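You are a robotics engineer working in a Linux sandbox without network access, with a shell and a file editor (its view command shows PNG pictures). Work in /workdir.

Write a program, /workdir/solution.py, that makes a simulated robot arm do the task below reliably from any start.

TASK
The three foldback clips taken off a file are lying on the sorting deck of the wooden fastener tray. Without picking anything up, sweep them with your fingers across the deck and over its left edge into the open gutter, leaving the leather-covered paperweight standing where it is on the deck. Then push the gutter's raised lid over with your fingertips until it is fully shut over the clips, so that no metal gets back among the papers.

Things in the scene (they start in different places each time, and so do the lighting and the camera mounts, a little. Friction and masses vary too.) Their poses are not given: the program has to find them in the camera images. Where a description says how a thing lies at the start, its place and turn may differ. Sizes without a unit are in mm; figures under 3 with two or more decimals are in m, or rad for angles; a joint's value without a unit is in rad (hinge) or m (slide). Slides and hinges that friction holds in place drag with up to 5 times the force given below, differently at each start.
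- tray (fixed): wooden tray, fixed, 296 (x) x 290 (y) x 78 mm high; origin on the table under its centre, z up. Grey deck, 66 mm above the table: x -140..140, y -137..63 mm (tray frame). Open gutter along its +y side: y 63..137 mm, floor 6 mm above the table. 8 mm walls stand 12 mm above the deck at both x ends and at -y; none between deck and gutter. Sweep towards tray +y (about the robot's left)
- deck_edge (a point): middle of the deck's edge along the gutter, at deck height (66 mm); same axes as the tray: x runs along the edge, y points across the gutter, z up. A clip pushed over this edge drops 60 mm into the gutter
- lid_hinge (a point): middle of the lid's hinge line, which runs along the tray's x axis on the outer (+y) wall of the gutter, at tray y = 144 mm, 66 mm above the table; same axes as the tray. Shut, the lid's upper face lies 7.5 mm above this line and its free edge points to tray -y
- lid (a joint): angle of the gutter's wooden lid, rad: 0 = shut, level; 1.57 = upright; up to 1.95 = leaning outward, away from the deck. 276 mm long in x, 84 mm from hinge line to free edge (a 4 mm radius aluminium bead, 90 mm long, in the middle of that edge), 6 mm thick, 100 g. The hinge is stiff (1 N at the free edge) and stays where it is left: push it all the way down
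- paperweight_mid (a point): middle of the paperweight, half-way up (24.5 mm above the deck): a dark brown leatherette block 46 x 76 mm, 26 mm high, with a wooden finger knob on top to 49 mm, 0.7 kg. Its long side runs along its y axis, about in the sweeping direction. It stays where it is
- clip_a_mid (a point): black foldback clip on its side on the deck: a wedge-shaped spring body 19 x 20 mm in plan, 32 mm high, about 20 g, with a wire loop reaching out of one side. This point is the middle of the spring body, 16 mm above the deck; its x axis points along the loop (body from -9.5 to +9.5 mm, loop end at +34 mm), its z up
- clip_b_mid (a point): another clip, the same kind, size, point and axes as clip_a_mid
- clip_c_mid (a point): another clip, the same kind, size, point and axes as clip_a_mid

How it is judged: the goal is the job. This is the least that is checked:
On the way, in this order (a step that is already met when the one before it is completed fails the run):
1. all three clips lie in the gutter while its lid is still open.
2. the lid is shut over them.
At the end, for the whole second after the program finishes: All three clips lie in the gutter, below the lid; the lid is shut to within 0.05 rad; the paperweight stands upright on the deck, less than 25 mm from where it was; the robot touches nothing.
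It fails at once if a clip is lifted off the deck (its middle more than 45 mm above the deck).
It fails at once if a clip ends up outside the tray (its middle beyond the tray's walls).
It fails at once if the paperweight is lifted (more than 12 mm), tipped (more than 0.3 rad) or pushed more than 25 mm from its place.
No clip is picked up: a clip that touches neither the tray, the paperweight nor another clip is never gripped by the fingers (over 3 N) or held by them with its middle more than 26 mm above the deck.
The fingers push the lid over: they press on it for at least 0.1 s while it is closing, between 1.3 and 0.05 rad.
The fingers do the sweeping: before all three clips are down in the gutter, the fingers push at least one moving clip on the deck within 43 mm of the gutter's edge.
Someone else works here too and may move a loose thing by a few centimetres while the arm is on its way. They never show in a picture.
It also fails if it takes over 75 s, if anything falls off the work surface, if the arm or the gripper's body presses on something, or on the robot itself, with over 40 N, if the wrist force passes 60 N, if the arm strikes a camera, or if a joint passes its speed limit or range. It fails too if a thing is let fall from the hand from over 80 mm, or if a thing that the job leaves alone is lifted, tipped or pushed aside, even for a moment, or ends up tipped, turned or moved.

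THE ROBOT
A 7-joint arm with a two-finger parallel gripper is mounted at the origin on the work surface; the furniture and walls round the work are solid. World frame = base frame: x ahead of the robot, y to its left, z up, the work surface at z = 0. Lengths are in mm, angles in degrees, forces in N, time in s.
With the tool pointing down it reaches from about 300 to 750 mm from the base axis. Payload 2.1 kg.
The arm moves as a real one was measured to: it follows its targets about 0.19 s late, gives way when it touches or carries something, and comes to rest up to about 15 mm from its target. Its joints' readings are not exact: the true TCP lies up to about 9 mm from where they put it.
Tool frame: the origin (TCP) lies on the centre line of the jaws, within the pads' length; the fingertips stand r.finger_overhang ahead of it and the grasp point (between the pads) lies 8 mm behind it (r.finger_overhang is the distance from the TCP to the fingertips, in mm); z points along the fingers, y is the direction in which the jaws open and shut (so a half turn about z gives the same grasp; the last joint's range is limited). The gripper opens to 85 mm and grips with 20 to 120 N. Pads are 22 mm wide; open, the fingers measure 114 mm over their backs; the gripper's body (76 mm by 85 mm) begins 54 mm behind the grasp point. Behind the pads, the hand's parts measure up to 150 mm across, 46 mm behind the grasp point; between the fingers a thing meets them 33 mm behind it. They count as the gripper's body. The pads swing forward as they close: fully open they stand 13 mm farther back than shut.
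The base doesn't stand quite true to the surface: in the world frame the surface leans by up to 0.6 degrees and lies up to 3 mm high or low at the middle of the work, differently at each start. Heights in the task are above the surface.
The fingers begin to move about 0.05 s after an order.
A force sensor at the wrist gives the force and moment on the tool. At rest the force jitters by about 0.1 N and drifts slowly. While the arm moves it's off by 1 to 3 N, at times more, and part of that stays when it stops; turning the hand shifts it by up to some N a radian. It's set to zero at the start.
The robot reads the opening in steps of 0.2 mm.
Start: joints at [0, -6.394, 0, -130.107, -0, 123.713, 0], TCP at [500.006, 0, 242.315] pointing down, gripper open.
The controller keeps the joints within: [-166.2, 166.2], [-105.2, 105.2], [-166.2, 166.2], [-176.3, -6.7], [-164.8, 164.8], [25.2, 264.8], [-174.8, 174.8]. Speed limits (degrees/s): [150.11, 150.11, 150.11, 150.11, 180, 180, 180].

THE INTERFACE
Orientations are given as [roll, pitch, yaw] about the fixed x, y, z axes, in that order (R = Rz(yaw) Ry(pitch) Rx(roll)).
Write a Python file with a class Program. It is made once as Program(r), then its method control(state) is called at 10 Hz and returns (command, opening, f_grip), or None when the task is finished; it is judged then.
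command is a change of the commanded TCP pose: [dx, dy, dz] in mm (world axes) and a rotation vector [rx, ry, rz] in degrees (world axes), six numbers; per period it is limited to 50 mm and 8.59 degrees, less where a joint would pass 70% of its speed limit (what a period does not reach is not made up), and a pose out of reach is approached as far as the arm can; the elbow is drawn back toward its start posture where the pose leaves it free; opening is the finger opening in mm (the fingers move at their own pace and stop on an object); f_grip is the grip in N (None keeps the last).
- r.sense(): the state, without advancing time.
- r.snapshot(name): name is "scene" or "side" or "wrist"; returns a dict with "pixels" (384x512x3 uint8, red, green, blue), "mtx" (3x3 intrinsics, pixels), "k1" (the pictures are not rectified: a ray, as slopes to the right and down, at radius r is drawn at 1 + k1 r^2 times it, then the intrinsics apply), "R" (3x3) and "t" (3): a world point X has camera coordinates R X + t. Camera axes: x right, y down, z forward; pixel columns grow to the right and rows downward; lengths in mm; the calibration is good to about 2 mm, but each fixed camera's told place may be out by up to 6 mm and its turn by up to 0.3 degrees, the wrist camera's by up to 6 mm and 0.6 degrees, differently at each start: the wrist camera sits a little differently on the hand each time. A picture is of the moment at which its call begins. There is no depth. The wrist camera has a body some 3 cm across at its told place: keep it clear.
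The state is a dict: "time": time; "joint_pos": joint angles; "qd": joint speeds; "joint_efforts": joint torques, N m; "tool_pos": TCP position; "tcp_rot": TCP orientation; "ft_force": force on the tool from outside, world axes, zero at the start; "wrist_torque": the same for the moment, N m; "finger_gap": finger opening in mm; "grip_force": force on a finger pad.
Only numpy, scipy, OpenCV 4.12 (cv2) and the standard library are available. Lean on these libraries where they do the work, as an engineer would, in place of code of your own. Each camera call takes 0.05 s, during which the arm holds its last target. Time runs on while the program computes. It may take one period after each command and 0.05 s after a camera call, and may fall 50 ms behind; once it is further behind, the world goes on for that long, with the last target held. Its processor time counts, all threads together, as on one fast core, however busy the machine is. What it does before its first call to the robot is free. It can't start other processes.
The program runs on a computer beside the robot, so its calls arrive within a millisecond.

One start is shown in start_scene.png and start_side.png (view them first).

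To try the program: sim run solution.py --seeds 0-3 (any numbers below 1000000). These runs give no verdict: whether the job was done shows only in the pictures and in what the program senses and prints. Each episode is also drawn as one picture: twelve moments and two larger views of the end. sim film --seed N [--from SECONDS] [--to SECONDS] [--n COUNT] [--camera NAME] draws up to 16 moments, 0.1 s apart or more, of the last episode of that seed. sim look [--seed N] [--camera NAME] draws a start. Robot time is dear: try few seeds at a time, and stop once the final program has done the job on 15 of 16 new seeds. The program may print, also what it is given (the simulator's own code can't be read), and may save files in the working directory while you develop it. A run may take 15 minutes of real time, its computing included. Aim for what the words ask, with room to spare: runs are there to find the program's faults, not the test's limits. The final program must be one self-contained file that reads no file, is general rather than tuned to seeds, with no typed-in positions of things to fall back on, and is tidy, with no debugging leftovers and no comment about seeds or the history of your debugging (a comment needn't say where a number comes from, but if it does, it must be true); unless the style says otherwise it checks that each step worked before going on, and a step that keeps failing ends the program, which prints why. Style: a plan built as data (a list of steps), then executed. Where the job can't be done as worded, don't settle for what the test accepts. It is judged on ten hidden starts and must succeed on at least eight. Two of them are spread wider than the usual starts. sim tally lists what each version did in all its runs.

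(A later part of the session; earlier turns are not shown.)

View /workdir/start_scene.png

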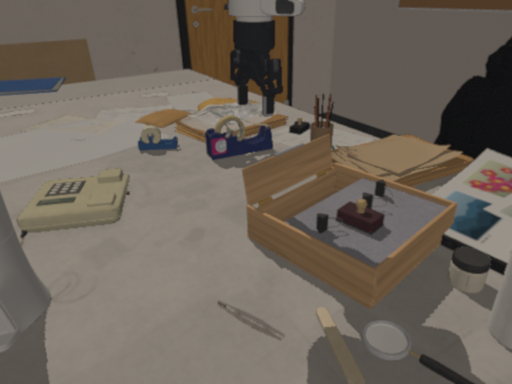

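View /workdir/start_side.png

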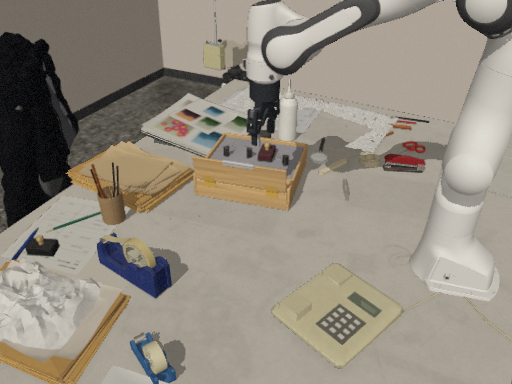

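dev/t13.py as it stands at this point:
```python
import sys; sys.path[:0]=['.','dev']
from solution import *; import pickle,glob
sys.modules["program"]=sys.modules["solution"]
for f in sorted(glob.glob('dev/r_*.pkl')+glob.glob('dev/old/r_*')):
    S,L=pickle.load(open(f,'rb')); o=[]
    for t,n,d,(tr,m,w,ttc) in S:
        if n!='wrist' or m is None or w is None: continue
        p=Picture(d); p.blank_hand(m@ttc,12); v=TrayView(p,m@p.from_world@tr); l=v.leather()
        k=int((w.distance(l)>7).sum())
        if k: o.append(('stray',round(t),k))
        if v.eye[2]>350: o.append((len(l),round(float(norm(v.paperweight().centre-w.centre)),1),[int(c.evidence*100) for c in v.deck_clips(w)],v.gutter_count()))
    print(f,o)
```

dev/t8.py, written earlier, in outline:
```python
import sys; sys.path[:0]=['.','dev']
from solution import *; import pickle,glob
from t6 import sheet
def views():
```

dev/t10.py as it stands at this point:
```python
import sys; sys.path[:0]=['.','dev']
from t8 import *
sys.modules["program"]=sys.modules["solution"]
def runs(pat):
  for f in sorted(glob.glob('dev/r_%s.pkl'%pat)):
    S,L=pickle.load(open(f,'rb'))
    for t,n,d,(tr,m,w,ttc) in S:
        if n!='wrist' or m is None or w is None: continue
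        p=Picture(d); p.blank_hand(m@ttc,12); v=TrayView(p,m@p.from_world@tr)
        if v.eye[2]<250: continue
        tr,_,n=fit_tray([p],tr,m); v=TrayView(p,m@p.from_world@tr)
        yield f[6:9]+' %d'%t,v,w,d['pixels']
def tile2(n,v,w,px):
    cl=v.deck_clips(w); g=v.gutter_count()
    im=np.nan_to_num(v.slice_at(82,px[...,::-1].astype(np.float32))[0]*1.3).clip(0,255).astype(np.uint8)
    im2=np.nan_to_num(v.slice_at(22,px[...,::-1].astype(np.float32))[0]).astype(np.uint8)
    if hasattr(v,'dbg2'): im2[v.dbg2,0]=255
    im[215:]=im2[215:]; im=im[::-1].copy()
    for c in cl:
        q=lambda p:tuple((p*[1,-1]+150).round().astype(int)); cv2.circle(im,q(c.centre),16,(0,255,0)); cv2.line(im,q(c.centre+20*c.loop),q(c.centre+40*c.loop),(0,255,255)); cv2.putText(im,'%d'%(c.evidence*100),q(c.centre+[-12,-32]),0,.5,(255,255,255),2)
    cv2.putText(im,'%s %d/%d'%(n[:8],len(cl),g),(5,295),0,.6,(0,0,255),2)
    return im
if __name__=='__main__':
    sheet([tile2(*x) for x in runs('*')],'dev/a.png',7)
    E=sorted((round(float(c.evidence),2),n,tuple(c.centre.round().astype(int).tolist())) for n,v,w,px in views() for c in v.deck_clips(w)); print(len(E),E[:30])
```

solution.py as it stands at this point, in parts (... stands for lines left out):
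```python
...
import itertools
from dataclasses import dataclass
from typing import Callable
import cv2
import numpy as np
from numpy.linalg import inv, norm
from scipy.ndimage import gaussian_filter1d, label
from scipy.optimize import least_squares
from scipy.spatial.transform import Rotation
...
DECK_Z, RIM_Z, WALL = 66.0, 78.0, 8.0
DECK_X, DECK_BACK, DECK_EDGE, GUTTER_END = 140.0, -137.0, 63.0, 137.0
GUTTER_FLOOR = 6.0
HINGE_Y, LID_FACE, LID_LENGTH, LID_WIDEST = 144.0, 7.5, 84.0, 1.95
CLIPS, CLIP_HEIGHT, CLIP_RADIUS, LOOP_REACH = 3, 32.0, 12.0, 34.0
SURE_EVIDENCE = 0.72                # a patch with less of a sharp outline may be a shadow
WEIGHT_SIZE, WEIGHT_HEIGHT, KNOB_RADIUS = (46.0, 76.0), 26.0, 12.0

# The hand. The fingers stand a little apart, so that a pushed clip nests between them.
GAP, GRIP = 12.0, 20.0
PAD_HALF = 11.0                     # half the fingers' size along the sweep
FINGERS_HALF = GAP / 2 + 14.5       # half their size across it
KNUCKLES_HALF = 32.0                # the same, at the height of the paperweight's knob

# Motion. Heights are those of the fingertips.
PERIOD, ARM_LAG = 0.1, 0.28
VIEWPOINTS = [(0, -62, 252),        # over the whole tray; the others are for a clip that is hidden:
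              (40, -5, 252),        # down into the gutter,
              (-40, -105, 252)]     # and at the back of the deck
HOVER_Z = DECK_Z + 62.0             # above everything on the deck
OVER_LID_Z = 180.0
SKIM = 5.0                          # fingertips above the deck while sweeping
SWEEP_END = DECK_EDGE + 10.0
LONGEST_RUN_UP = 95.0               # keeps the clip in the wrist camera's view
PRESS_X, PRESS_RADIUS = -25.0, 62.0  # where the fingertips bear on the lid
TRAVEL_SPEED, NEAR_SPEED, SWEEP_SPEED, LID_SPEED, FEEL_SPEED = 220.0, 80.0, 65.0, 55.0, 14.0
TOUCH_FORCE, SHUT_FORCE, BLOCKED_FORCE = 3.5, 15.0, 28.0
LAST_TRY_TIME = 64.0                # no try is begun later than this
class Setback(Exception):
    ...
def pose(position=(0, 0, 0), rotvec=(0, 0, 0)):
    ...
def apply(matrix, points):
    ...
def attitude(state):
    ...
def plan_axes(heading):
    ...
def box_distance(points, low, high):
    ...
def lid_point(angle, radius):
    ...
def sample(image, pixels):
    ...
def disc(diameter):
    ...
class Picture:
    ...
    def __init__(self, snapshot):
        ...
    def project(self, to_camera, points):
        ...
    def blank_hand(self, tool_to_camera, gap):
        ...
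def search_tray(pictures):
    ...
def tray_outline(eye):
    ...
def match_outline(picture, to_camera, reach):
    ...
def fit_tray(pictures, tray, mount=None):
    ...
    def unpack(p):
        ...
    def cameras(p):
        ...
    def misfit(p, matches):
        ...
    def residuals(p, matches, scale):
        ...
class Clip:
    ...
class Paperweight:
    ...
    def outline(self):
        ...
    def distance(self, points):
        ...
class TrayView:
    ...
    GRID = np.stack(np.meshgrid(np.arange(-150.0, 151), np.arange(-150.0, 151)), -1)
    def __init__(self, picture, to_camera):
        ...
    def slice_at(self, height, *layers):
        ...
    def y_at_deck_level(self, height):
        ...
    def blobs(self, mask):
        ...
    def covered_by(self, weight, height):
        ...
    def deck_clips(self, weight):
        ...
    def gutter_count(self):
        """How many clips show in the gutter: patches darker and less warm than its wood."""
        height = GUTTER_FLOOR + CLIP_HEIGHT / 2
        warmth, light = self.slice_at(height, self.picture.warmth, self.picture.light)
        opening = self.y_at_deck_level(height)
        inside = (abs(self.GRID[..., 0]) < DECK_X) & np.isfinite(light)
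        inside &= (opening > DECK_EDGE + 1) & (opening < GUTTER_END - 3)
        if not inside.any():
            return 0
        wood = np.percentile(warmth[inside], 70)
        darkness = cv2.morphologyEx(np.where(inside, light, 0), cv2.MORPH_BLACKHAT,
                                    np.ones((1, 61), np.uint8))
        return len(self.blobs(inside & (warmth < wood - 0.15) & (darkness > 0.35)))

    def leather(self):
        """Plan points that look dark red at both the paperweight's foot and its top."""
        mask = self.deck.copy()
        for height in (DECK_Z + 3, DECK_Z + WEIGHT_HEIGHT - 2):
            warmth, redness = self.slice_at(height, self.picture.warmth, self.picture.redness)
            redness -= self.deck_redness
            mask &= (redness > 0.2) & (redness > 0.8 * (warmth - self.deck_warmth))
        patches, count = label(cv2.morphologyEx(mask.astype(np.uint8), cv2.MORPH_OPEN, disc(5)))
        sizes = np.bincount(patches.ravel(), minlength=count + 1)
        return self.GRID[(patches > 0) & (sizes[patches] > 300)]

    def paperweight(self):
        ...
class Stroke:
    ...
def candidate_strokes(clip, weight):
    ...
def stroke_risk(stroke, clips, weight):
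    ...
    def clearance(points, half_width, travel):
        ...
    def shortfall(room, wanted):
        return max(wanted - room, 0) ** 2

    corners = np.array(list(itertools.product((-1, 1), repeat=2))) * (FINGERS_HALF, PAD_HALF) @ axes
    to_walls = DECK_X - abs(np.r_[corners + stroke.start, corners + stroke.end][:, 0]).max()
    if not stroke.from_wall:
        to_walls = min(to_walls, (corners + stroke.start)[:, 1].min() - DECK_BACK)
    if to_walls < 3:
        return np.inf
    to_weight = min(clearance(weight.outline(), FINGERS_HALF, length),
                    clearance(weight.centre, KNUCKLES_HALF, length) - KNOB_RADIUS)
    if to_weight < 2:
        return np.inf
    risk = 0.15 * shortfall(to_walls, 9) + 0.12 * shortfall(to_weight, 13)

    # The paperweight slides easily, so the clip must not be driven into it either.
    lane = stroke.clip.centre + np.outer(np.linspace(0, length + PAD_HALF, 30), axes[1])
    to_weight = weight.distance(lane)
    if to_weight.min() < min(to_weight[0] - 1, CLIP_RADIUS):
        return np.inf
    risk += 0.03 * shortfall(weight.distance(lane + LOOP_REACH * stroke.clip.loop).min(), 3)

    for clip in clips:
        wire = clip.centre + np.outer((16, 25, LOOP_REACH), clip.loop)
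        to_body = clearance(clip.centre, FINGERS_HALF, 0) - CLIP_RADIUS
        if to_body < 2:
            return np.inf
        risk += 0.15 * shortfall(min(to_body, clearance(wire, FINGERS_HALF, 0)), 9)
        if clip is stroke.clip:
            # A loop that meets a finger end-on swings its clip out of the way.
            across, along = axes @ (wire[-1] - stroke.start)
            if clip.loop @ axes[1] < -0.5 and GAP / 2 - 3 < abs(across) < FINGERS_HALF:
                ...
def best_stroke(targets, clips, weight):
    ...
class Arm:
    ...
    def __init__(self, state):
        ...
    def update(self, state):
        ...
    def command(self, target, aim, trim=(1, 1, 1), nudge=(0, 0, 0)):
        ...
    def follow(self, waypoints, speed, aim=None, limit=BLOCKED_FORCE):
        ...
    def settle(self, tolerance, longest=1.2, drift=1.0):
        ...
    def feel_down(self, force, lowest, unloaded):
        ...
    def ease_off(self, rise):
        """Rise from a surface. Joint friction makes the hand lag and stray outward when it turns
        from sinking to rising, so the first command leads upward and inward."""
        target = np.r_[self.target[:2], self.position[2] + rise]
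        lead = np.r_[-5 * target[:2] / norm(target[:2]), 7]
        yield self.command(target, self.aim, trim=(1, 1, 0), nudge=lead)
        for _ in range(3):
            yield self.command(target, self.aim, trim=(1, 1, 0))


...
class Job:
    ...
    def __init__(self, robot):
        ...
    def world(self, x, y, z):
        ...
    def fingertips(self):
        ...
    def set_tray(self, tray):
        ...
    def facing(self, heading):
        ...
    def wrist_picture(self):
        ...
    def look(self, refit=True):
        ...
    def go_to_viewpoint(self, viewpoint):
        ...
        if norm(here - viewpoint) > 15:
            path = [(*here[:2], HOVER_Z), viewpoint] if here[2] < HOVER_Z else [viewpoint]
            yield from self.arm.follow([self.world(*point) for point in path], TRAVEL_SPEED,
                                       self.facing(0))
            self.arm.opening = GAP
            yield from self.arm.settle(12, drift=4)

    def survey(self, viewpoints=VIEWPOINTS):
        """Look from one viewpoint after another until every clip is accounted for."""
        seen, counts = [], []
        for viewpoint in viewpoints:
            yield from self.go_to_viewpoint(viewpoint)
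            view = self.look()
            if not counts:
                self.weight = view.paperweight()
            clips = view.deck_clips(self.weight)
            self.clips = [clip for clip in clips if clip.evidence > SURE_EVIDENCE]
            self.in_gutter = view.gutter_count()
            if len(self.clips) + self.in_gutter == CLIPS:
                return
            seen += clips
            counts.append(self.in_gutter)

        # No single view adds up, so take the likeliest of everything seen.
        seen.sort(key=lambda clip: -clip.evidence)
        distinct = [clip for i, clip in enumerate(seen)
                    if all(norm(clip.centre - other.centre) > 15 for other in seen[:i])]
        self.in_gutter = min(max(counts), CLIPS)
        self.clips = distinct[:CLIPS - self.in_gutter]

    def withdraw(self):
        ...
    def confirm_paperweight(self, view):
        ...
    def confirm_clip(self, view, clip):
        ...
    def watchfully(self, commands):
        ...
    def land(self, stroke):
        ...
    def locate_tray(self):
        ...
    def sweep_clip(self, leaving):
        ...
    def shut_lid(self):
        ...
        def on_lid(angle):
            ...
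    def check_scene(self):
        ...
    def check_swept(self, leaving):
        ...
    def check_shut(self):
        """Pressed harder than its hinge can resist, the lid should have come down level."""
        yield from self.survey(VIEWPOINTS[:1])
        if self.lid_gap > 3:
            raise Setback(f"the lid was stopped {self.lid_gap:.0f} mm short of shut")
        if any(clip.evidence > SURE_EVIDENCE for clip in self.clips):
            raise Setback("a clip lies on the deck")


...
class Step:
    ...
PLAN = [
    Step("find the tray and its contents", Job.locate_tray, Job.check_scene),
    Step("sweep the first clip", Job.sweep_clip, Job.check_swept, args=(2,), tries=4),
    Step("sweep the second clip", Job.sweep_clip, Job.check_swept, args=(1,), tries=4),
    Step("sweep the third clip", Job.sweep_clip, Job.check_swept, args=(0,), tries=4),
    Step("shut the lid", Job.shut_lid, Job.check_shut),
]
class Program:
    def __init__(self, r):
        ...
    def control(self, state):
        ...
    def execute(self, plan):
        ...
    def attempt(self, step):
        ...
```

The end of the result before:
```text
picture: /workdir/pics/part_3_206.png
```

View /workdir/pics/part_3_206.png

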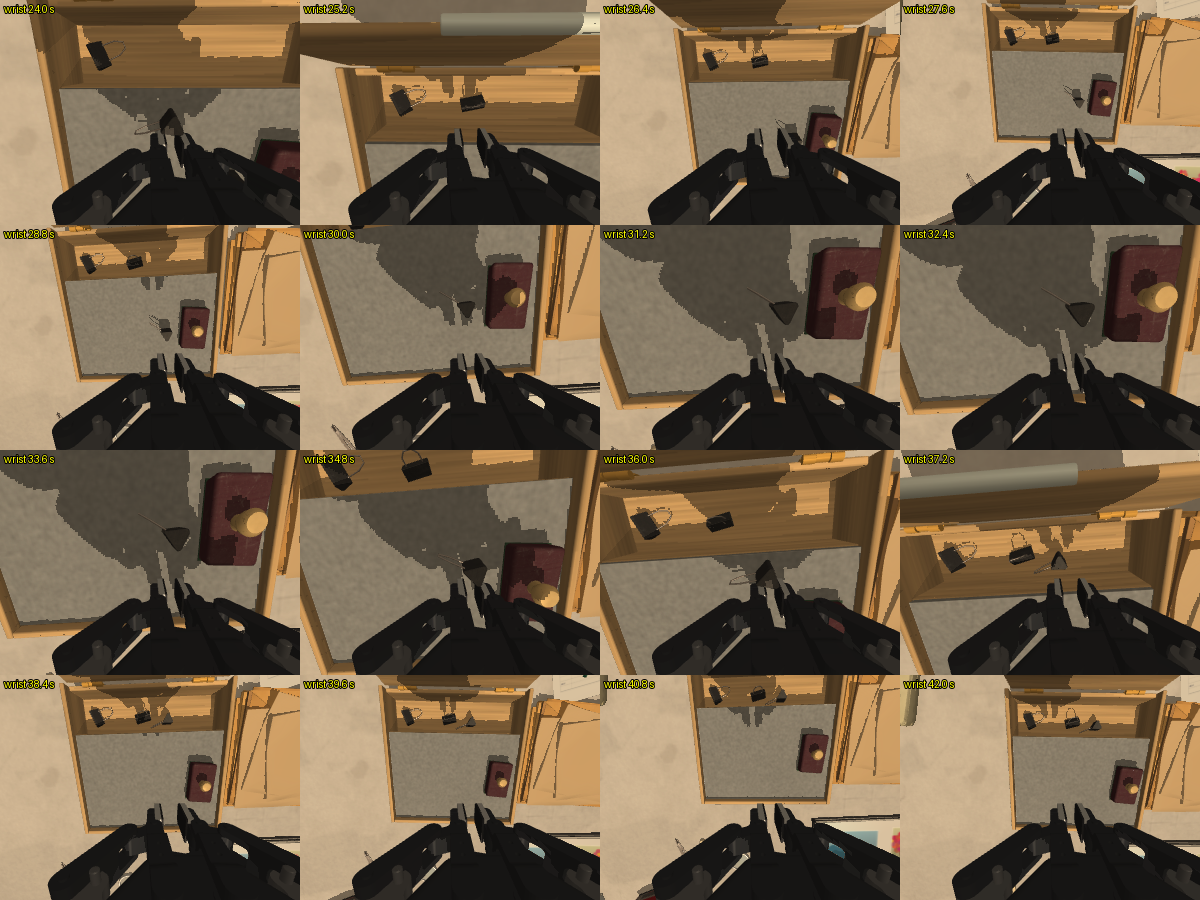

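```bash
cd /workdir; python3 - <<'E'
s=open('solution.py').read()
def rep(a,b):
    global s
    assert s.count(a)==1,(s.count(a),a); s=s.replace(a,b)
rep("GAP, GRIP = 12.0, 20.0","GAP, GRIP = 14.0, 20.0")
rep("np.r_[-5 * target","np.r_[-8 * target")
rep("GAP / 2 - 3 < abs(across)","GAP / 2 - 4 < abs(across)")
rep("KNUCKLES_HALF = 32.0 ","KNUCKLES_HALF = 33.0 ")
rep("""        return len(self.blobs(inside & (warmth < wood - 0.15) & (darkness > 0.35)))""",
"""        dark = (warmth < wood - 0.15) & (darkness > 0.35)
        grey = (warmth < wood - 0.5) & (light < np.percentile(light[inside], 90) - 0.3)
        return len(self.blobs(inside & (dark | grey)))""")
rep("patches darker and less warm than its wood.","dark or grey patches on its wood.")
open('solution.py','w').write(s)
E
python3 dev/t13.py | cut -c1-330; sim run solution.py --seeds 300-307
```

```text
dev/old/r_478_12.pkl [(2645, 0.1, [100, 100, 100], 0), (2640, 0.1, [100, 100, 100], 0), (2611, 0.1, [100, 100], 1), (2623, 0.1, [100], 2), (2631, 0.3, [], 3), (2638, 0.0, [], 0)]
dev/old/r_512_-188.pkl [(2635, 0.3, [100, 100, 100], 0), (2617, 0.2, [100, 100, 99], 0), (2645, 0.4, [100, 100], 1), (2638, 0.3, [100], 2), (2634, 0.2, [], 3), (2655, 0.1, [], 3)]
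dev/old/r_529_-169.pkl [(2671, 0.0, [100, 100, 100], 0), (2687, 0.0, [100, 100], 1), (2721, 0.0, [100], 2), (2682, 0.0, [], 3), (2687, 0.1, [], 0), (2686, 0.1, [], 0)]
dev/old/r_559_-111.pkl [(2528, 0.5, [100, 100, 100], 0), (2533, 0.2, [100, 100, 100], 0), (2554, 0.2, [100, 99], 1), (2552, 0.1, [99], 2), (2549, 0.2, [], 3), (2562, 0.1, [], 0)]
dev/old/r_585_96.pkl [(2501, 0.0, [100, 100, 100], 0), (2493, 0.1, [100, 100], 1), (1784, 9.7, [100, 100], 1), (2529, 0.9, [100, 100, 53], 0), (2472, 0.1, [100], 2), (1735, 7.5, [100, 66], 2), (2504, 0.8, [100, 54], 1), (2485, 0.2, [100], 2), (1829, 5.1, [100], 2), (2506, 1.0, [100, 54], 1), (2492, 0.0, [100], 2), (1856, 4.7, [1
dev/old/r_586_96.pkl [(2526, 0.1, [100, 100, 100], 0), (2533, 0.1, [100, 100, 100], 0), (2481, 0.1, [100, 100], 1), (2493, 0.2, [100], 2), (2497, 0.1, [], 3), (2515, 0.1, [], 1)]
dev/r_512_-92.pkl [(2634, 0.5, [100, 100, 100], 0), (2628, 0.5, [100, 100, 100], 0), ('stray', 9, 243), (2617, 0.0, [100, 100, 77], 0), (2602, 0.0, [100, 78], 1), (2590, 0.0, [78], 2), (2577, 0.2, [], 3), (2580, 0.1, [], 0)]
dev/r_547_-65.pkl [(2580, 0.2, [100, 100, 100], 0), (2573, 0.2, [100, 100, 100], 0), (2581, 0.2, [100, 100], 1), (2572, 0.2, [100], 2), (2570, 0.1, [], 3), (2567, 0.0, [], 0)]
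seed 300: ran (45.35 s)
  peaks (forces smoothed over 0.04 s; joint_speed as a share of its limit): {'wrist_N': 18.58, 'joint_speed': 0.3}
  printed:
    Done: the clips are in the gutter and the lid is shut.
seed 301: ran (45.68 s, 0.13 s of it while the program computed)
  peaks (forces smoothed over 0.04 s; joint_speed as a share of its limit): {'wrist_N': 18.52, 'joint_speed': 0.35}
  printed:
    Done: the clips are in the gutter and the lid is shut.
seed 302: ran (45.35 s, 0.05 s of it while the program computed)
  peaks (forces smoothed over 0.04 s; joint_speed as a share of its limit): {'wrist_N': 18.31, 'joint_speed': 0.28}
  printed:
    Done: the clips are in the gutter and the lid is shut.
seed 303: ran (47.85 s, 0.1 s of it while the program computed)
  peaks (forces smoothed over 0.04 s; joint_speed as a share of its limit): {'wrist_N': 19.1, 'joint_speed': 0.36}
  printed:
    Done: the clips are in the gutter and the lid is shut.
seed 304: ran (44.8 s, 0.1 s of it while the program computed)
  peaks (forces smoothed over 0.04 s; joint_speed as a share of its limit): {'wrist_N': 16.94, 'joint_speed': 0.38}
  printed:
    Done: the clips are in the gutter and the lid is shut.
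seed 305: ran (47.71 s, 0.11 s of it while the program computed)
  peaks (forces smoothed over 0.04 s; joint_speed as a share of its limit): {'wrist_N': 18.31, 'joint_speed': 0.32}
  printed:
    Done: the clips are in the gutter and the lid is shut.
seed 306: ran (46.4 s, 0.05 s of it while the program computed)
  peaks (forces smoothed over 0.04 s; joint_speed as a share of its limit): {'wrist_N': 17.81, 'joint_speed': 0.26}
  printed:
    Done: the clips are in the gutter and the lid is shut.
seed 307: ran (47.21 s, 0.11 s of it while the program computed)
  peaks (forces smoothed over 0.04 s; joint_speed as a share of its limit): {'wrist_N': 18.29, 'joint_speed': 0.33}
  printed:
    Done: the clips are in the gutter and the lid is shut.
seed 300 drawn, picture: /workdir/pics/film_34_300.png
seed 301 drawn, picture: /workdir/pics/film_34_301.png
seed 302 drawn, picture: /workdir/pics/film_34_302.png
seed 303 drawn, picture: /workdir/pics/film_34_303.png
seed 304 drawn, picture: /workdir/pics/film_34_304.png
seed 305 drawn, picture: /workdir/pics/film_34_305.png
seed 306 drawn, picture: /workdir/pics/film_34_306.png
seed 307 drawn, picture: /workdir/pics/film_34_307.png
8 run
```

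```bash
cd /workdir; sim run solution.py --seeds 308-315 | grep -v drawn; sim tally | tail -2; python3 - <<'E'
import cv2,glob,numpy as np
F=[sorted(glob.glob('/workdir/pics/film_*_%d.png'%s))[-1] for s in range(300,316)]
T=[]
for f,s in zip(F,range(300,316)):
    im=cv2.imread(f); t=np.hstack([cv2.resize(im[675:975,130:500],(277,225)),im[0:225,70:290]]); cv2.putText(t,str(s),(5,20),0,.7,(0,0,255),2); T.append(t)
cv2.imwrite('/workdir/dev/a.png',np.vstack([np.hstack(T[i:i+4]) for i in range(0,16,4)]))
E
```

View /workdir/dev/a.png

```text
seed 308: ran (47.01 s, 0.21 s of it while the program computed)
  peaks (forces smoothed over 0.04 s; joint_speed as a share of its limit): {'wrist_N': 16.58, 'joint_speed': 0.31}
  printed:
    Done: the clips are in the gutter and the lid is shut.
seed 309: ran (47.51 s, 0.16 s of it while the program computed)
  peaks (forces smoothed over 0.04 s; joint_speed as a share of its limit): {'wrist_N': 18.28, 'joint_speed': 0.26}
  printed:
    Done: the clips are in the gutter and the lid is shut.
seed 310: ran (46.81 s, 0.11 s of it while the program computed)
  peaks (forces smoothed over 0.04 s; joint_speed as a share of its limit): {'wrist_N': 18.32, 'joint_speed': 0.34}
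  printed:
    Done: the clips are in the gutter and the lid is shut.
seed 311: ran (44.65 s, 0.2 s of it while the program computed)
  peaks (forces smoothed over 0.04 s; joint_speed as a share of its limit): {'wrist_N': 19.53, 'joint_speed': 0.34}
  printed:
    Done: the clips are in the gutter and the lid is shut.
seed 312: ran (46.9 s)
  peaks (forces smoothed over 0.04 s; joint_speed as a share of its limit): {'wrist_N': 19.14, 'joint_speed': 0.31}
  printed:
    Done: the clips are in the gutter and the lid is shut.
seed 313: ran (46.98 s, 0.13 s of it while the program computed)
  peaks (forces smoothed over 0.04 s; joint_speed as a share of its limit): {'wrist_N': 19.57, 'joint_speed': 0.33}
  printed:
    Done: the clips are in the gutter and the lid is shut.
seed 314: ran (55.85 s, 0.05 s of it while the program computed)
  peaks (forces smoothed over 0.04 s; joint_speed as a share of its limit): {'wrist_N': 19.12, 'joint_speed': 0.34}
  printed:
    44.9 s, shut the lid: the paperweight is not to be seen on the deck
    54.5 s, shut the lid: the paperweight is not to be seen on the deck
    Stopped: could not shut the lid: the paperweight is not to be seen on the deck.
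seed 315: ran (48.16 s, 0.11 s of it while the program computed)
  peaks (forces smoothed over 0.04 s; joint_speed as a share of its limit): {'wrist_N': 19.4, 'joint_speed': 0.3}
  printed:
    Done: the clips are in the gutter and the lid is shut.
8 run
version 8, solution.py: 8 runs, on seeds 200-207; peak wrist force 20 N, highest fall 29 mm, largest shift of a thing to be left alone 0 mm
version 9, solution.py as it stands: 16 runs, on seeds 300-315; peak wrist force 20 N, highest fall 37 mm, largest shift of a thing to be left alone 0 mm
```

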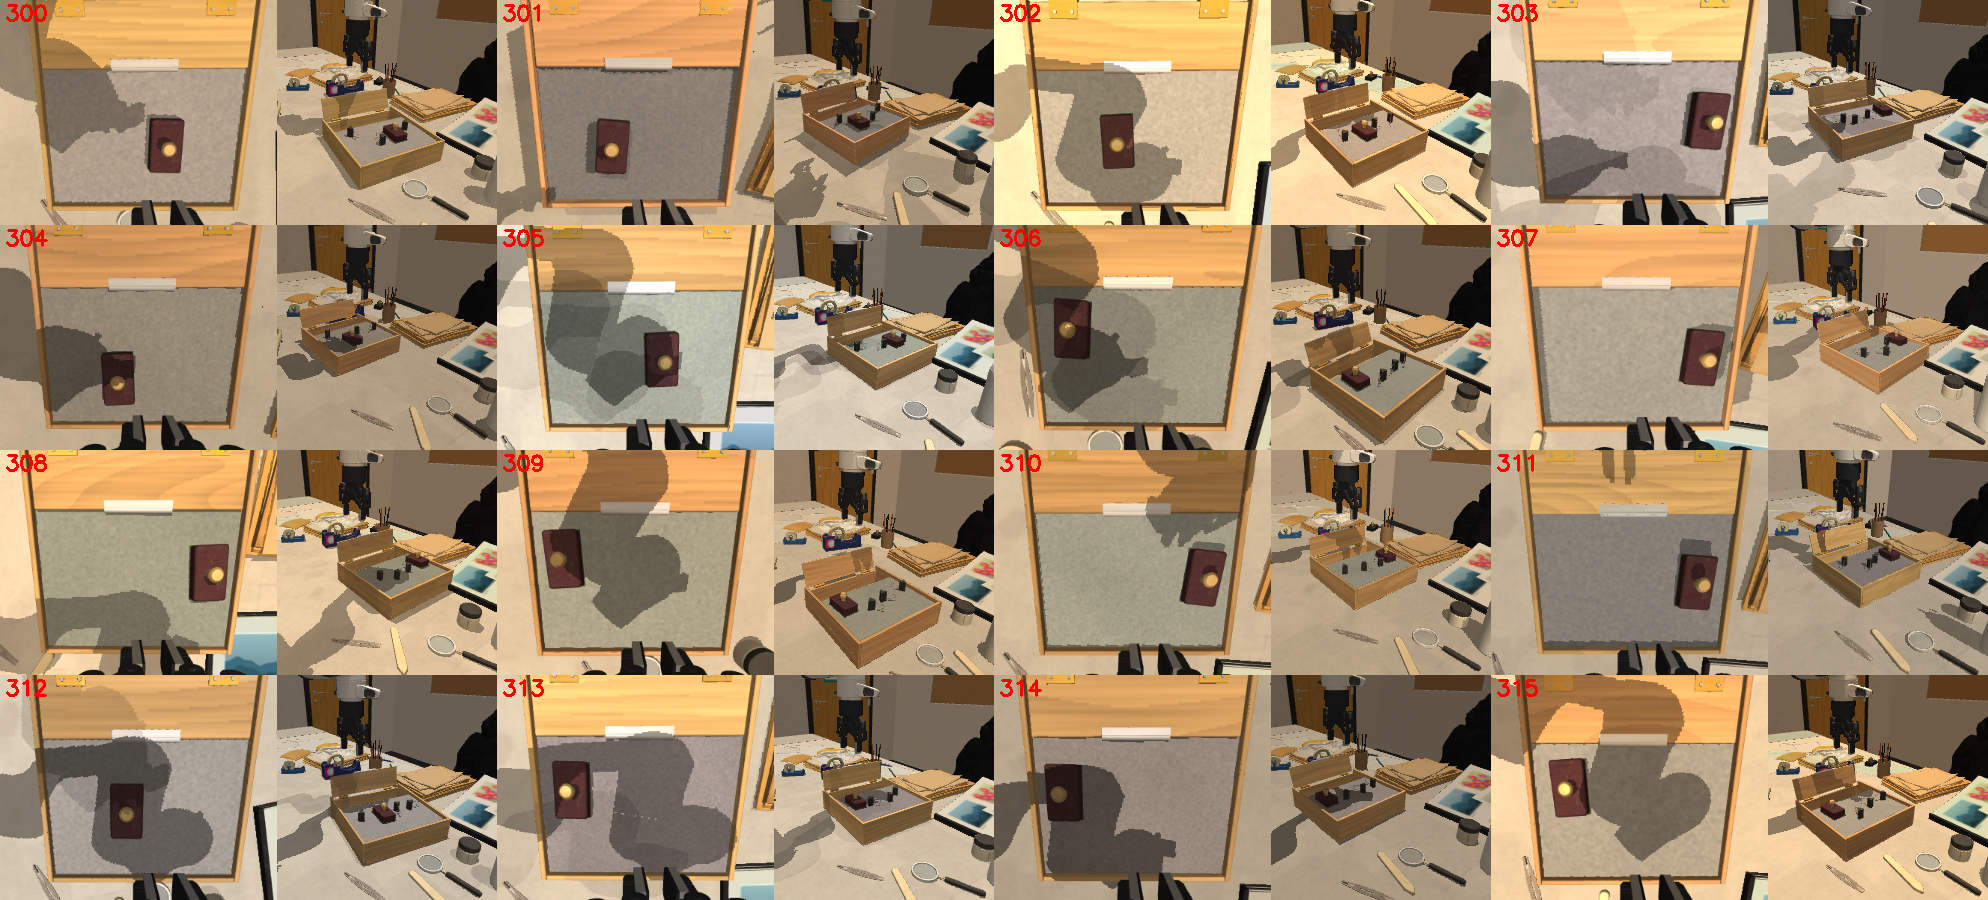

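```bash
cd /workdir; cat > dev/t14.py <<'E'
import sys; sys.path[:0]=['.','dev']
from t8 import *
from t10 import runs
def stat(n,v,w):
    a,r=v.slice_at(90,v.picture.warmth,v.picture.redness); a=a-v.deck_warmth; r=r-v.deck_redness
    d=w.distance(v.GRID); m=(d<-4)&(norm(v.GRID-w.centre,axis=-1)>22)&np.isfinite(a)
    if m.sum()<500: return
    wood=(abs(v.GRID[...,0])<130)&(v.GRID[...,1]>75)&(v.GRID[...,1]<110)&np.isfinite(a)
    if wood.sum()<100: return
    return (np.percentile((r/a)[m],15).round(2),np.median(r[m]).round(2),np.percentile((r/a)[wood],90).round(2),n)
R=[stat(n,v,w) for n,v,w,px in itertools.chain(views(),runs('*'))]; R=sorted(x for x in R if x)
print([tuple(map(str,x)) for x in R[:10]],len(R),np.median([x[0] for x in R]),np.percentile([x[2] for x in R],[50,95]))
for s in (314,312,306):
    im=cv2.imread(sorted(glob.glob('pics/film_*_%d.png'%s))[-1])[675:,:600,::-1]
    p=Picture(dict(pixels=np.ascontiguousarray(im),mtx=np.eye(3),k1=0,R=np.eye(3),t=np.zeros(3)))
    x,y={314:(222,140),312:(298,162),306:(235,115)}[s]; k=np.s_[y-6:y+6,x-12:x+12]; dk=np.s_[110:250,230:430]
    print(s,im[k].mean((0,1)),np.percentile(im[::4,::4],4,axis=(0,1)),np.median(p.redness[k])-np.median(p.redness[dk]),np.median(p.warmth[k])-np.median(p.warmth[dk]))
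E
python3 dev/t14.py
```

```text
[('0.87', '0.76', '0.32', '156'), ('0.9', '0.43', '0.34', '128'), ('0.96', '0.86', '0.33', '512_-184.pkl'), ('0.97', '0.46', '0.28', '584_96.pkl'), ('0.97', '0.78', '0.32', '560_24.pkl'), ('0.99', '0.58', '0.37', '560_-108.pkl'), ('0.99', '0.67', '0.35', '144'), ('0.99', '0.72', '0.34', '123'), ('1.0', '0.45', '0.26', '103'), ('1.0', '0.46', '0.29', '129')] 63 1.07 [0.34 0.39]
314 [37.38 21.99 20.81] [18. 17. 17.] 0.7244848 0.7249391
312 [40.7  24.59 24.45] [17. 17. 18.] 0.7216543 0.71943223
306 [62.85 35.86 32.56] [19. 18. 17.] 0.6697413 0.628139
/workdir/dev/t14.py:10: RuntimeWarning: divide by zero encountered in divide
  return (np.percentile((r/a)[m],15).round(2),np.median(r[m]).round(2),np.percentile((r/a)[wood],90).round(2),n)
```

```bash
cd /workdir; mv dev/r_* dev/old/; cat solution.py dev/tail.py > dev/logged.py; sim run dev/logged.py --seeds 314-314 | tail -7; cat > dev/t15.py <<'E'
import sys; sys.path[:0]=['.','dev']
from solution import *; import pickle,glob
sys.modules["program"]=sys.modules["solution"]
S,L=pickle.load(open(glob.glob('dev/r_*')[0],'rb')); A=[]
for t,n,d,(tr,m,w,ttc) in S:
    if n!='wrist' or m is None or w is None: continue
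    p=Picture(d); p.blank_hand(m@ttc,14); v=TrayView(p,m@p.from_world@tr)
    if v.eye[2]<350: continue
    a,r=v.slice_at(90,p.warmth,p.redness); a-=v.deck_warmth; r-=v.deck_redness
    k=(w.distance(v.GRID)<-4)&(norm(v.GRID-w.centre,axis=-1)>22)
    px=v.slice_at(90,d['pixels'].astype(np.float32))[0]
    print(round(t),len(v.leather()),px[k].mean(0).round(),np.percentile(d['pixels'],4,axis=(0,1)),np.percentile(r[k],[10,50]).round(2),np.percentile((r/a)[k],[10,50]).round(2))
E
python3 dev/t15.py
```

```text
         landed level 74.6 at [-45.9 -89.3  71.5]
    44.7 s, shut the lid: the paperweight is not to be seen on the deck
    54.2 s, shut the lid: the paperweight is not to be seen on the deck
    Stopped: could not shut the lid: the paperweight is not to be seen on the deck.
      log 520_-23 lid 0.0 pw [-92.5 -14.5] maxgrip 7.980376805935521
seed 314 drawn, picture: /workdir/pics/film_43_314.png
1 run
2 1553 [35. 25. 22.] [11. 12. 12.] [0.36 0.4 ] [0.78 0.84]
2 1429 [35. 25. 22.] [11. 12. 12.] [0.36 0.4 ] [0.78 0.84]
14 1446 [35. 25. 22.] [11. 12. 12.] [0.35 0.39] [0.78 0.85]
25 1506 [35. 24. 22.] [11. 12. 12.] [0.35 0.39] [0.78 0.85]
35 1420 [34. 24. 21.] [11. 12. 12.] [0.38 0.4 ] [0.79 0.84]
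45 1301 [35. 25. 22.] [11. 12. 12.] [0.35 0.39] [0.77 0.83]
54 1369 [35. 24. 22.] [11. 12. 12.] [0.36 0.39] [0.77 0.83]
```

```bash
cd /workdir; python3 - <<'E'
s=open('solution.py').read()
def rep(a,b):
    global s
    assert s.count(a)==1,(s.count(a),a); s=s.replace(a,b)
rep("(redness > 0.2) & (redness > 0.8 * (warmth","(redness > 0.22) & (redness > 0.6 * (warmth")
rep("def survey(self, viewpoints=VIEWPOINTS):","def survey(self):")
rep("for viewpoint in viewpoints:","for viewpoint in VIEWPOINTS:")
rep("""        yield from self.survey(VIEWPOINTS[:1])
""","""        yield from self.go_to_viewpoint(VIEWPOINTS[0])
""")
rep("""        if any(clip.evidence > SURE_EVIDENCE for clip in self.clips):
""","""        view = self.look()
        if any(clip.evidence > SURE_EVIDENCE for clip in view.deck_clips(view.paperweight())):
""")
open('solution.py','w').write(s)
E
python3 dev/t15.py; python3 dev/t13.py | cut -c1-700
python3 - <<'E'
import sys; sys.path[:0]=['.','dev']
from t8 import *
o=[]
for n,v,w,px in views():
    l=v.leather()
    if len(l) and w.centre[1]<100: o.append((int((w.distance(l)>7).sum()),n))
print(sorted(o)[-4:],len(o))
E
```

```text
2 2524 [35. 25. 22.] [11. 12. 12.] [0.36 0.4 ] [0.78 0.84]
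2 2526 [35. 25. 22.] [11. 12. 12.] [0.36 0.4 ] [0.78 0.84]
14 2524 [35. 25. 22.] [11. 12. 12.] [0.35 0.39] [0.78 0.85]
25 2521 [35. 24. 22.] [11. 12. 12.] [0.35 0.39] [0.78 0.85]
35 2546 [34. 24. 21.] [11. 12. 12.] [0.38 0.4 ] [0.79 0.84]
45 2526 [35. 25. 22.] [11. 12. 12.] [0.35 0.39] [0.77 0.83]
54 2554 [35. 24. 22.] [11. 12. 12.] [0.36 0.39] [0.77 0.83]
dev/old/r_478_12.pkl [(2712, 0.0, [100, 100, 100], 0), (2726, 0.1, [100, 100, 100], 0), (2685, 0.1, [100, 100], 1), (2707, 0.1, [100], 2), (2701, 0.1, [], 3), (2699, 0.1, [], 0)]
dev/old/r_512_-188.pkl [(2716, 0.1, [100, 100, 100], 0), (2694, 0.0, [100, 100, 99], 0), (2729, 0.1, [100, 100], 1), (2714, 0.1, [100], 2), (2721, 0.0, [], 3), (2738, 0.1, [], 3)]
dev/old/r_512_-92.pkl [(2669, 0.5, [100, 100, 100], 0), (2688, 0.3, [100, 100, 100], 0), ('stray', 9, 245), (2688, 0.2, [100, 100, 77], 0), (2677, 0.2, [100, 78], 1), (2670, 0.2, [78], 2), (2655, 0.4, [], 3), (2657, 0.1, [], 0)]
dev/old/r_529_-169.pkl [(2720, 0.2, [100, 100, 100], 0), (2735, 0.1, [100, 100], 1), (2775, 0.1, [100], 2), (2734, 0.1, [], 3), (2738, 0.1, [], 0), (2726, 0.1, [], 0)]
dev/old/r_547_-65.pkl [(2641, 0.3, [100, 100, 100], 0), (2636, 0.2, [100, 100, 100], 0), (2647, 0.1, [100, 100], 1), (2646, 0.3, [100], 2), (2640, 0.4, [], 3), (2628, 0.3, [], 0)]
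dev/old/r_559_-111.pkl [(2590, 0.2, [100, 100, 100], 0), (2609, 0.0, [100, 100, 100], 0), (2627, 0.1, [100, 99], 1), (2616, 0.1, [99], 2), (2618, 0.4, [], 3), (2619, 0.1, [], 0)]
dev/old/r_585_96.pkl [(2577, 0.1, [100, 100, 100], 0), (2537, 0.0, [100, 100], 1), (1808, 9.6, [100, 100], 1), (2548, 0.7, [100, 100, 53], 0), (2536, 0.2, [100], 2), (1774, 7.5, [100, 66], 2), (2543, 0.7, [100, 54], 1), (2527, 0.2, [100], 2), (1887, 5.2, [100], 2), (2531, 1.0, [100, 54], 1), (2563, 0.1, [100], 2), (1907, 4.8, [100], 2), (2536, 0.9, [100, 52], 1), (2538, 0.1, [], 3), (1784, 3.3, [63], 3), (2519, 0.8, [50], 2)]
dev/old/r_586_96.pkl [(2595, 0.1, [100, 100, 100], 0), (2594, 0.1, [100, 100, 100], 0), (2542, 0.1, [100, 100], 1), (2576, 0.1, [100], 2), (2547, 0.1, [], 3), (2571, 0.0, [], 1)]
dev/r_520_-23.pkl [(2524, 4.3, [100, 100, 100], 0), (2526, 3.4, [100, 100, 100], 0), (2524, 4.3, [100, 100], 1), (2521, 4.3, [100], 2), (2546, 5.8, [], 3), (2526, 6.4, [], 0), (2554, 6.1, [], 0)]
[(0, '560_24.pkl'), (0, '560_24.pkl'), (0, '584_96.pkl'), (0, '584_96.pkl')] 56
```

```bash
cd /workdir; sim run solution.py --seeds 400-407 | grep -v drawn;  sim run solution.py --seeds 408-415 | grep -v drawn; sim tally | tail -9; python3 - <<'E'
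import cv2,glob,numpy as np
T=[]
for s in range(400,416):
    im=cv2.imread(sorted(glob.glob('/workdir/pics/film_*_%d.png'%s))[-1]); t=np.hstack([cv2.resize(im[675:975,130:500],(277,225)),im[450:675,970:1190]]); cv2.putText(t,str(s),(5,20),0,.7,(0,0,255),2); T.append(t)
cv2.imwrite('/workdir/dev/a.png',np.vstack([np.hstack(T[i:i+4]) for i in range(0,16,4)]))
E
```

View /workdir/dev/a.png

```text
seed 400: ran (45.77 s, 0.27 s of it while the program computed)
  peaks (forces smoothed over 0.04 s; joint_speed as a share of its limit): {'wrist_N': 18.83, 'joint_speed': 0.37}
  printed:
    Done: the clips are in the gutter and the lid is shut.
seed 401: ran (46.27 s, 0.17 s of it while the program computed)
  peaks (forces smoothed over 0.04 s; joint_speed as a share of its limit): {'wrist_N': 20.16, 'joint_speed': 0.33}
  printed:
    Done: the clips are in the gutter and the lid is shut.
seed 402: ran (47.02 s, 0.17 s of it while the program computed)
  peaks (forces smoothed over 0.04 s; joint_speed as a share of its limit): {'wrist_N': 19.26, 'joint_speed': 0.34}
  printed:
    Done: the clips are in the gutter and the lid is shut.
seed 403: ran (46.59 s, 0.19 s of it while the program computed)
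  peaks (forces smoothed over 0.04 s; joint_speed as a share of its limit): {'wrist_N': 18.37, 'joint_speed': 0.39}
  printed:
    Done: the clips are in the gutter and the lid is shut.
seed 404: ran (47.28 s, 0.23 s of it while the program computed)
  peaks (forces smoothed over 0.04 s; joint_speed as a share of its limit): {'wrist_N': 17.45, 'joint_speed': 0.28}
  printed:
    Done: the clips are in the gutter and the lid is shut.
seed 405: ran (56.73 s, 0.33 s of it while the program computed)
  peaks (forces smoothed over 0.04 s; joint_speed as a share of its limit): {'wrist_N': 19.44, 'joint_speed': 0.33}
  printed:
    31.5 s, sweep the third clip: the clip is no longer where it was seen
    Done: the clips are in the gutter and the lid is shut.
seed 406: ran (47.2 s)
  peaks (forces smoothed over 0.04 s; joint_speed as a share of its limit): {'wrist_N': 17.34, 'joint_speed': 0.29}
  printed:
    Done: the clips are in the gutter and the lid is shut.
seed 407: ran (46.2 s)
  peaks (forces smoothed over 0.04 s; joint_speed as a share of its limit): {'wrist_N': 18.49, 'joint_speed': 0.33}
  printed:
    Done: the clips are in the gutter and the lid is shut.
8 run
seed 408: ran (47.05 s)
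  peaks (forces smoothed over 0.04 s; joint_speed as a share of its limit): {'wrist_N': 20.41, 'joint_speed': 0.35}
  printed:
    Done: the clips are in the gutter and the lid is shut.
seed 409: ran (45.2 s)
  peaks (forces smoothed over 0.04 s; joint_speed as a share of its limit): {'wrist_N': 19.08, 'joint_speed': 0.34}
  printed:
    Done: the clips are in the gutter and the lid is shut.
seed 410: ran (45.41 s, 0.21 s of it while the program computed)
  peaks (forces smoothed over 0.04 s; joint_speed as a share of its limit): {'wrist_N': 18.93, 'joint_speed': 0.37}
  printed:
    Done: the clips are in the gutter and the lid is shut.
seed 411: ran (46.6 s)
  peaks (forces smoothed over 0.04 s; joint_speed as a share of its limit): {'wrist_N': 17.42, 'joint_speed': 0.33}
  printed:
    Done: the clips are in the gutter and the lid is shut.
seed 412: ran (46.3 s)
  peaks (forces smoothed over 0.04 s; joint_speed as a share of its limit): {'wrist_N': 19.62, 'joint_speed': 0.31}
  printed:
    Done: the clips are in the gutter and the lid is shut.
seed 413: ran (45.8 s)
  peaks (forces smoothed over 0.04 s; joint_speed as a share of its limit): {'wrist_N': 20.51, 'joint_speed': 0.35}
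  printed:
    Done: the clips are in the gutter and the lid is shut.
seed 414: ran (54.25 s)
  peaks (forces smoothed over 0.04 s; joint_speed as a share of its limit): {'wrist_N': 17.76, 'joint_speed': 0.31}
  printed:
    4.7 s, sweep the first clip: the clip is no longer where it was seen
    8.9 s, sweep the first clip: the clip is no longer where it was seen
    Done: the clips are in the gutter and the lid is shut.
seed 415: ran (47.46 s, 0.06 s of it while the program computed)
  peaks (forces smoothed over 0.04 s; joint_speed as a share of its limit): {'wrist_N': 20.26, 'joint_speed': 0.31}
  printed:
    Done: the clips are in the gutter and the lid is shut.
8 run
version 3, dev/collect.py: 6 runs, on seeds 2-7; peak wrist force 1 N, highest fall 0 mm, largest shift of a thing to be left alone 0 mm
version 4, dev/logged.py: 2 runs, on seeds 0-1; peak wrist force 20 N, highest fall 22 mm, largest shift of a thing to be left alone 0 mm
version 5, dev/logged.py: 4 runs, on seeds 1-4; peak wrist force 20 N, highest fall 28 mm, largest shift of a thing to be left alone 0 mm
version 6, dev/wall.py: 1 runs, on seeds 5; peak wrist force 19 N, highest fall 24 mm, largest shift of a thing to be left alone 0 mm
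version 7, dev/shove.py: 1 runs, on seeds 6; peak wrist force 19 N, highest fall 46 mm, largest shift of a thing to be left alone 36 mm
version 8, solution.py: 8 runs, on seeds 200-207; peak wrist force 20 N, highest fall 29 mm, largest shift of a thing to be left alone 0 mm
version 9, solution.py: 16 runs, on seeds 300-315; peak wrist force 20 N, highest fall 37 mm, largest shift of a thing to be left alone 0 mm
version 10, dev/logged.py: 1 runs, on seeds 314; peak wrist force 18 N, highest fall 24 mm, largest shift of a thing to be left alone 0 mm
version 11, solution.py as it stands: 16 runs, on seeds 400-415; peak wrist force 20 N, highest fall 47 mm, largest shift of a thing to be left alone 0 mm
```

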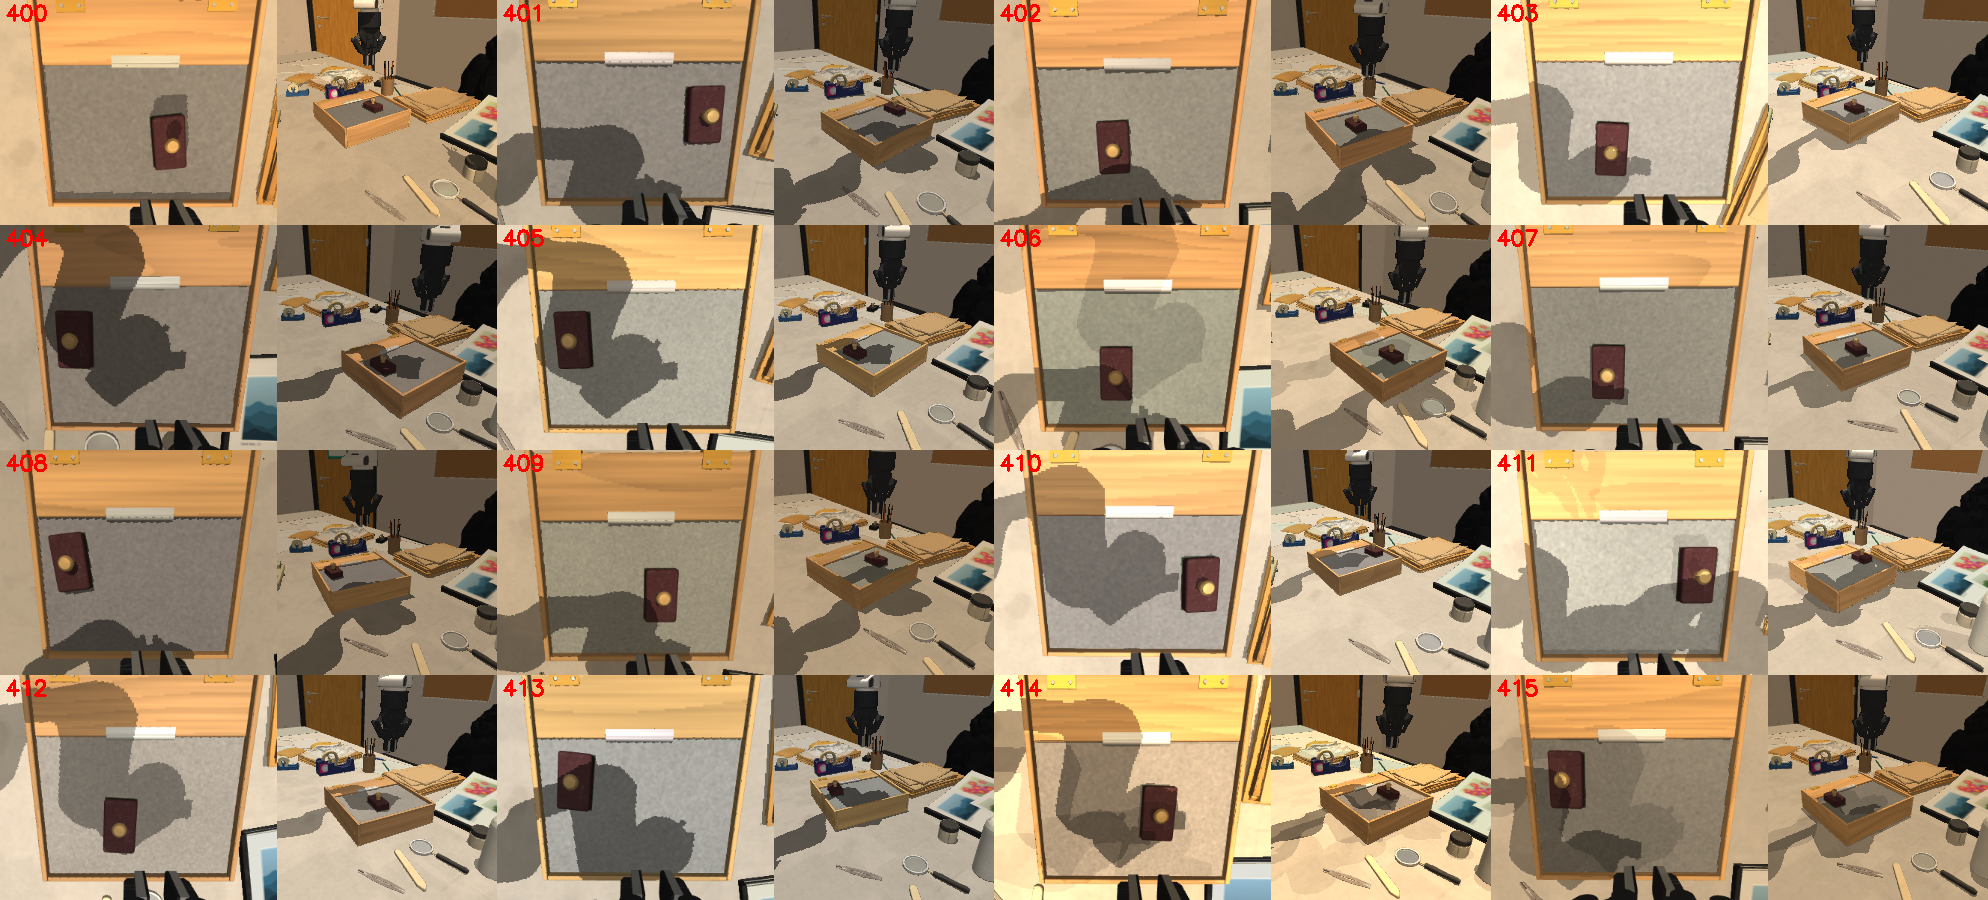

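```bash
cd /workdir; a=$(sim film --seed 405 --from 25 --to 39 --n 12 --camera wrist | awk '{print $2}'); b=$(sim film --seed 414 --from 2.5 --to 16 --n 12 --camera wrist| awk '{print $2}'); python3 -c "
import cv2,numpy as np; cv2.imwrite('dev/a.png',np.vstack([cv2.imread('$a'),cv2.imread('$b')]))"; grep -n "dbg\|seed\|pickle\|open(" solution.py
```

View /workdir/dev/a.png

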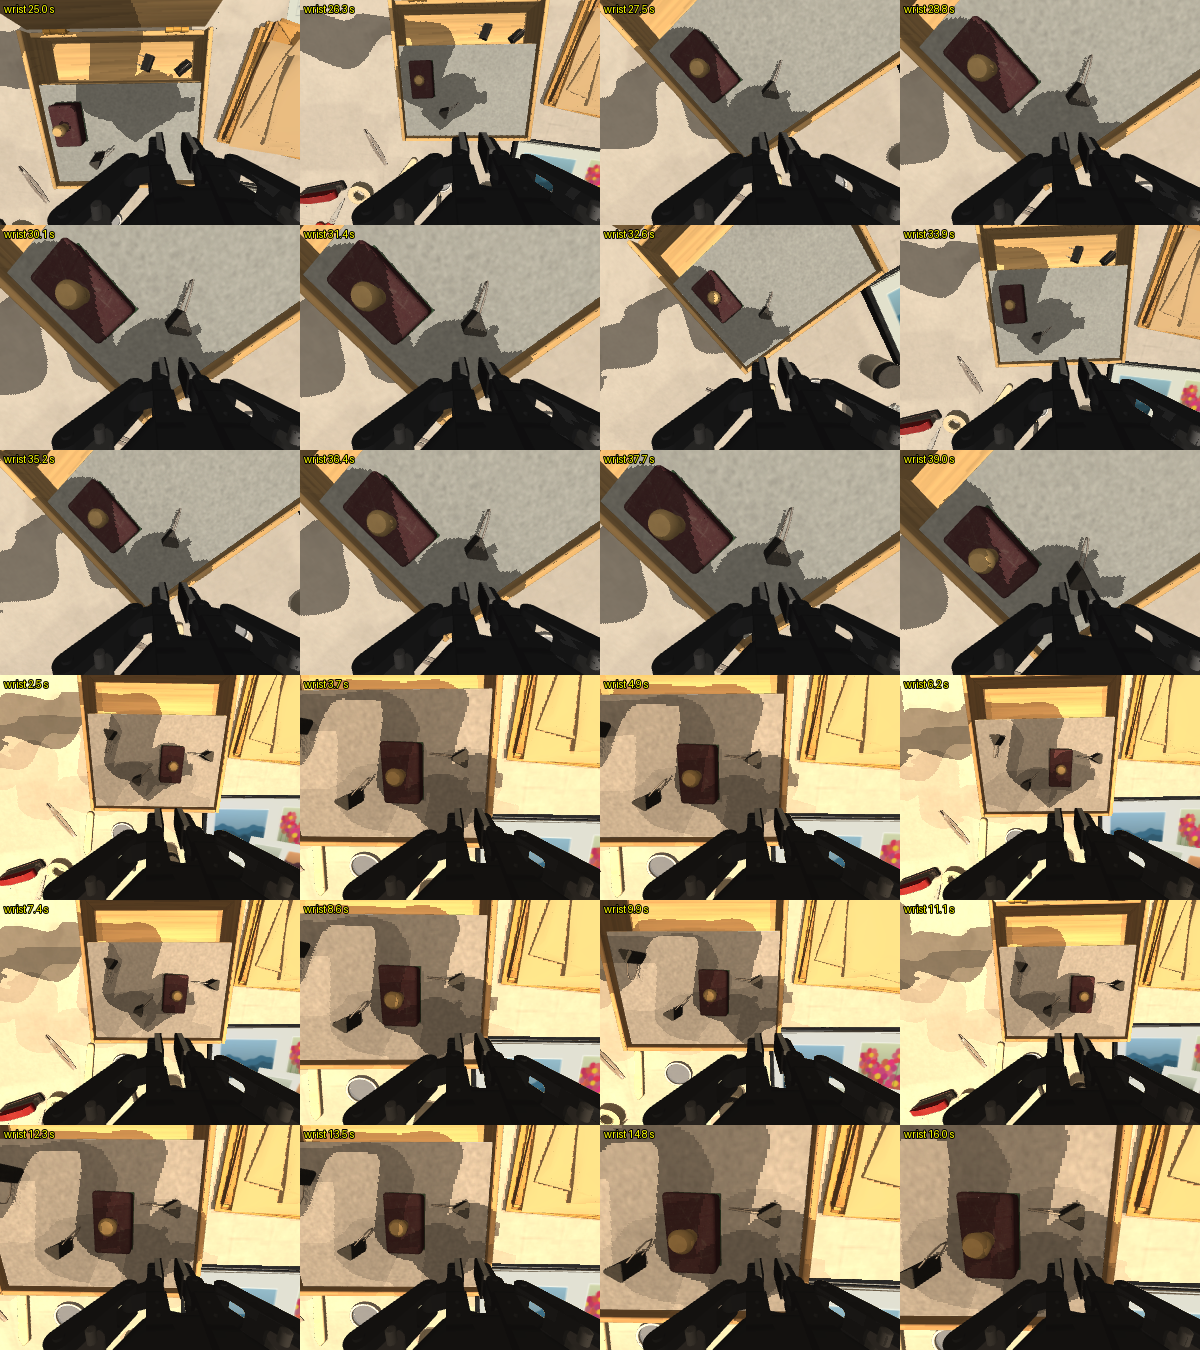

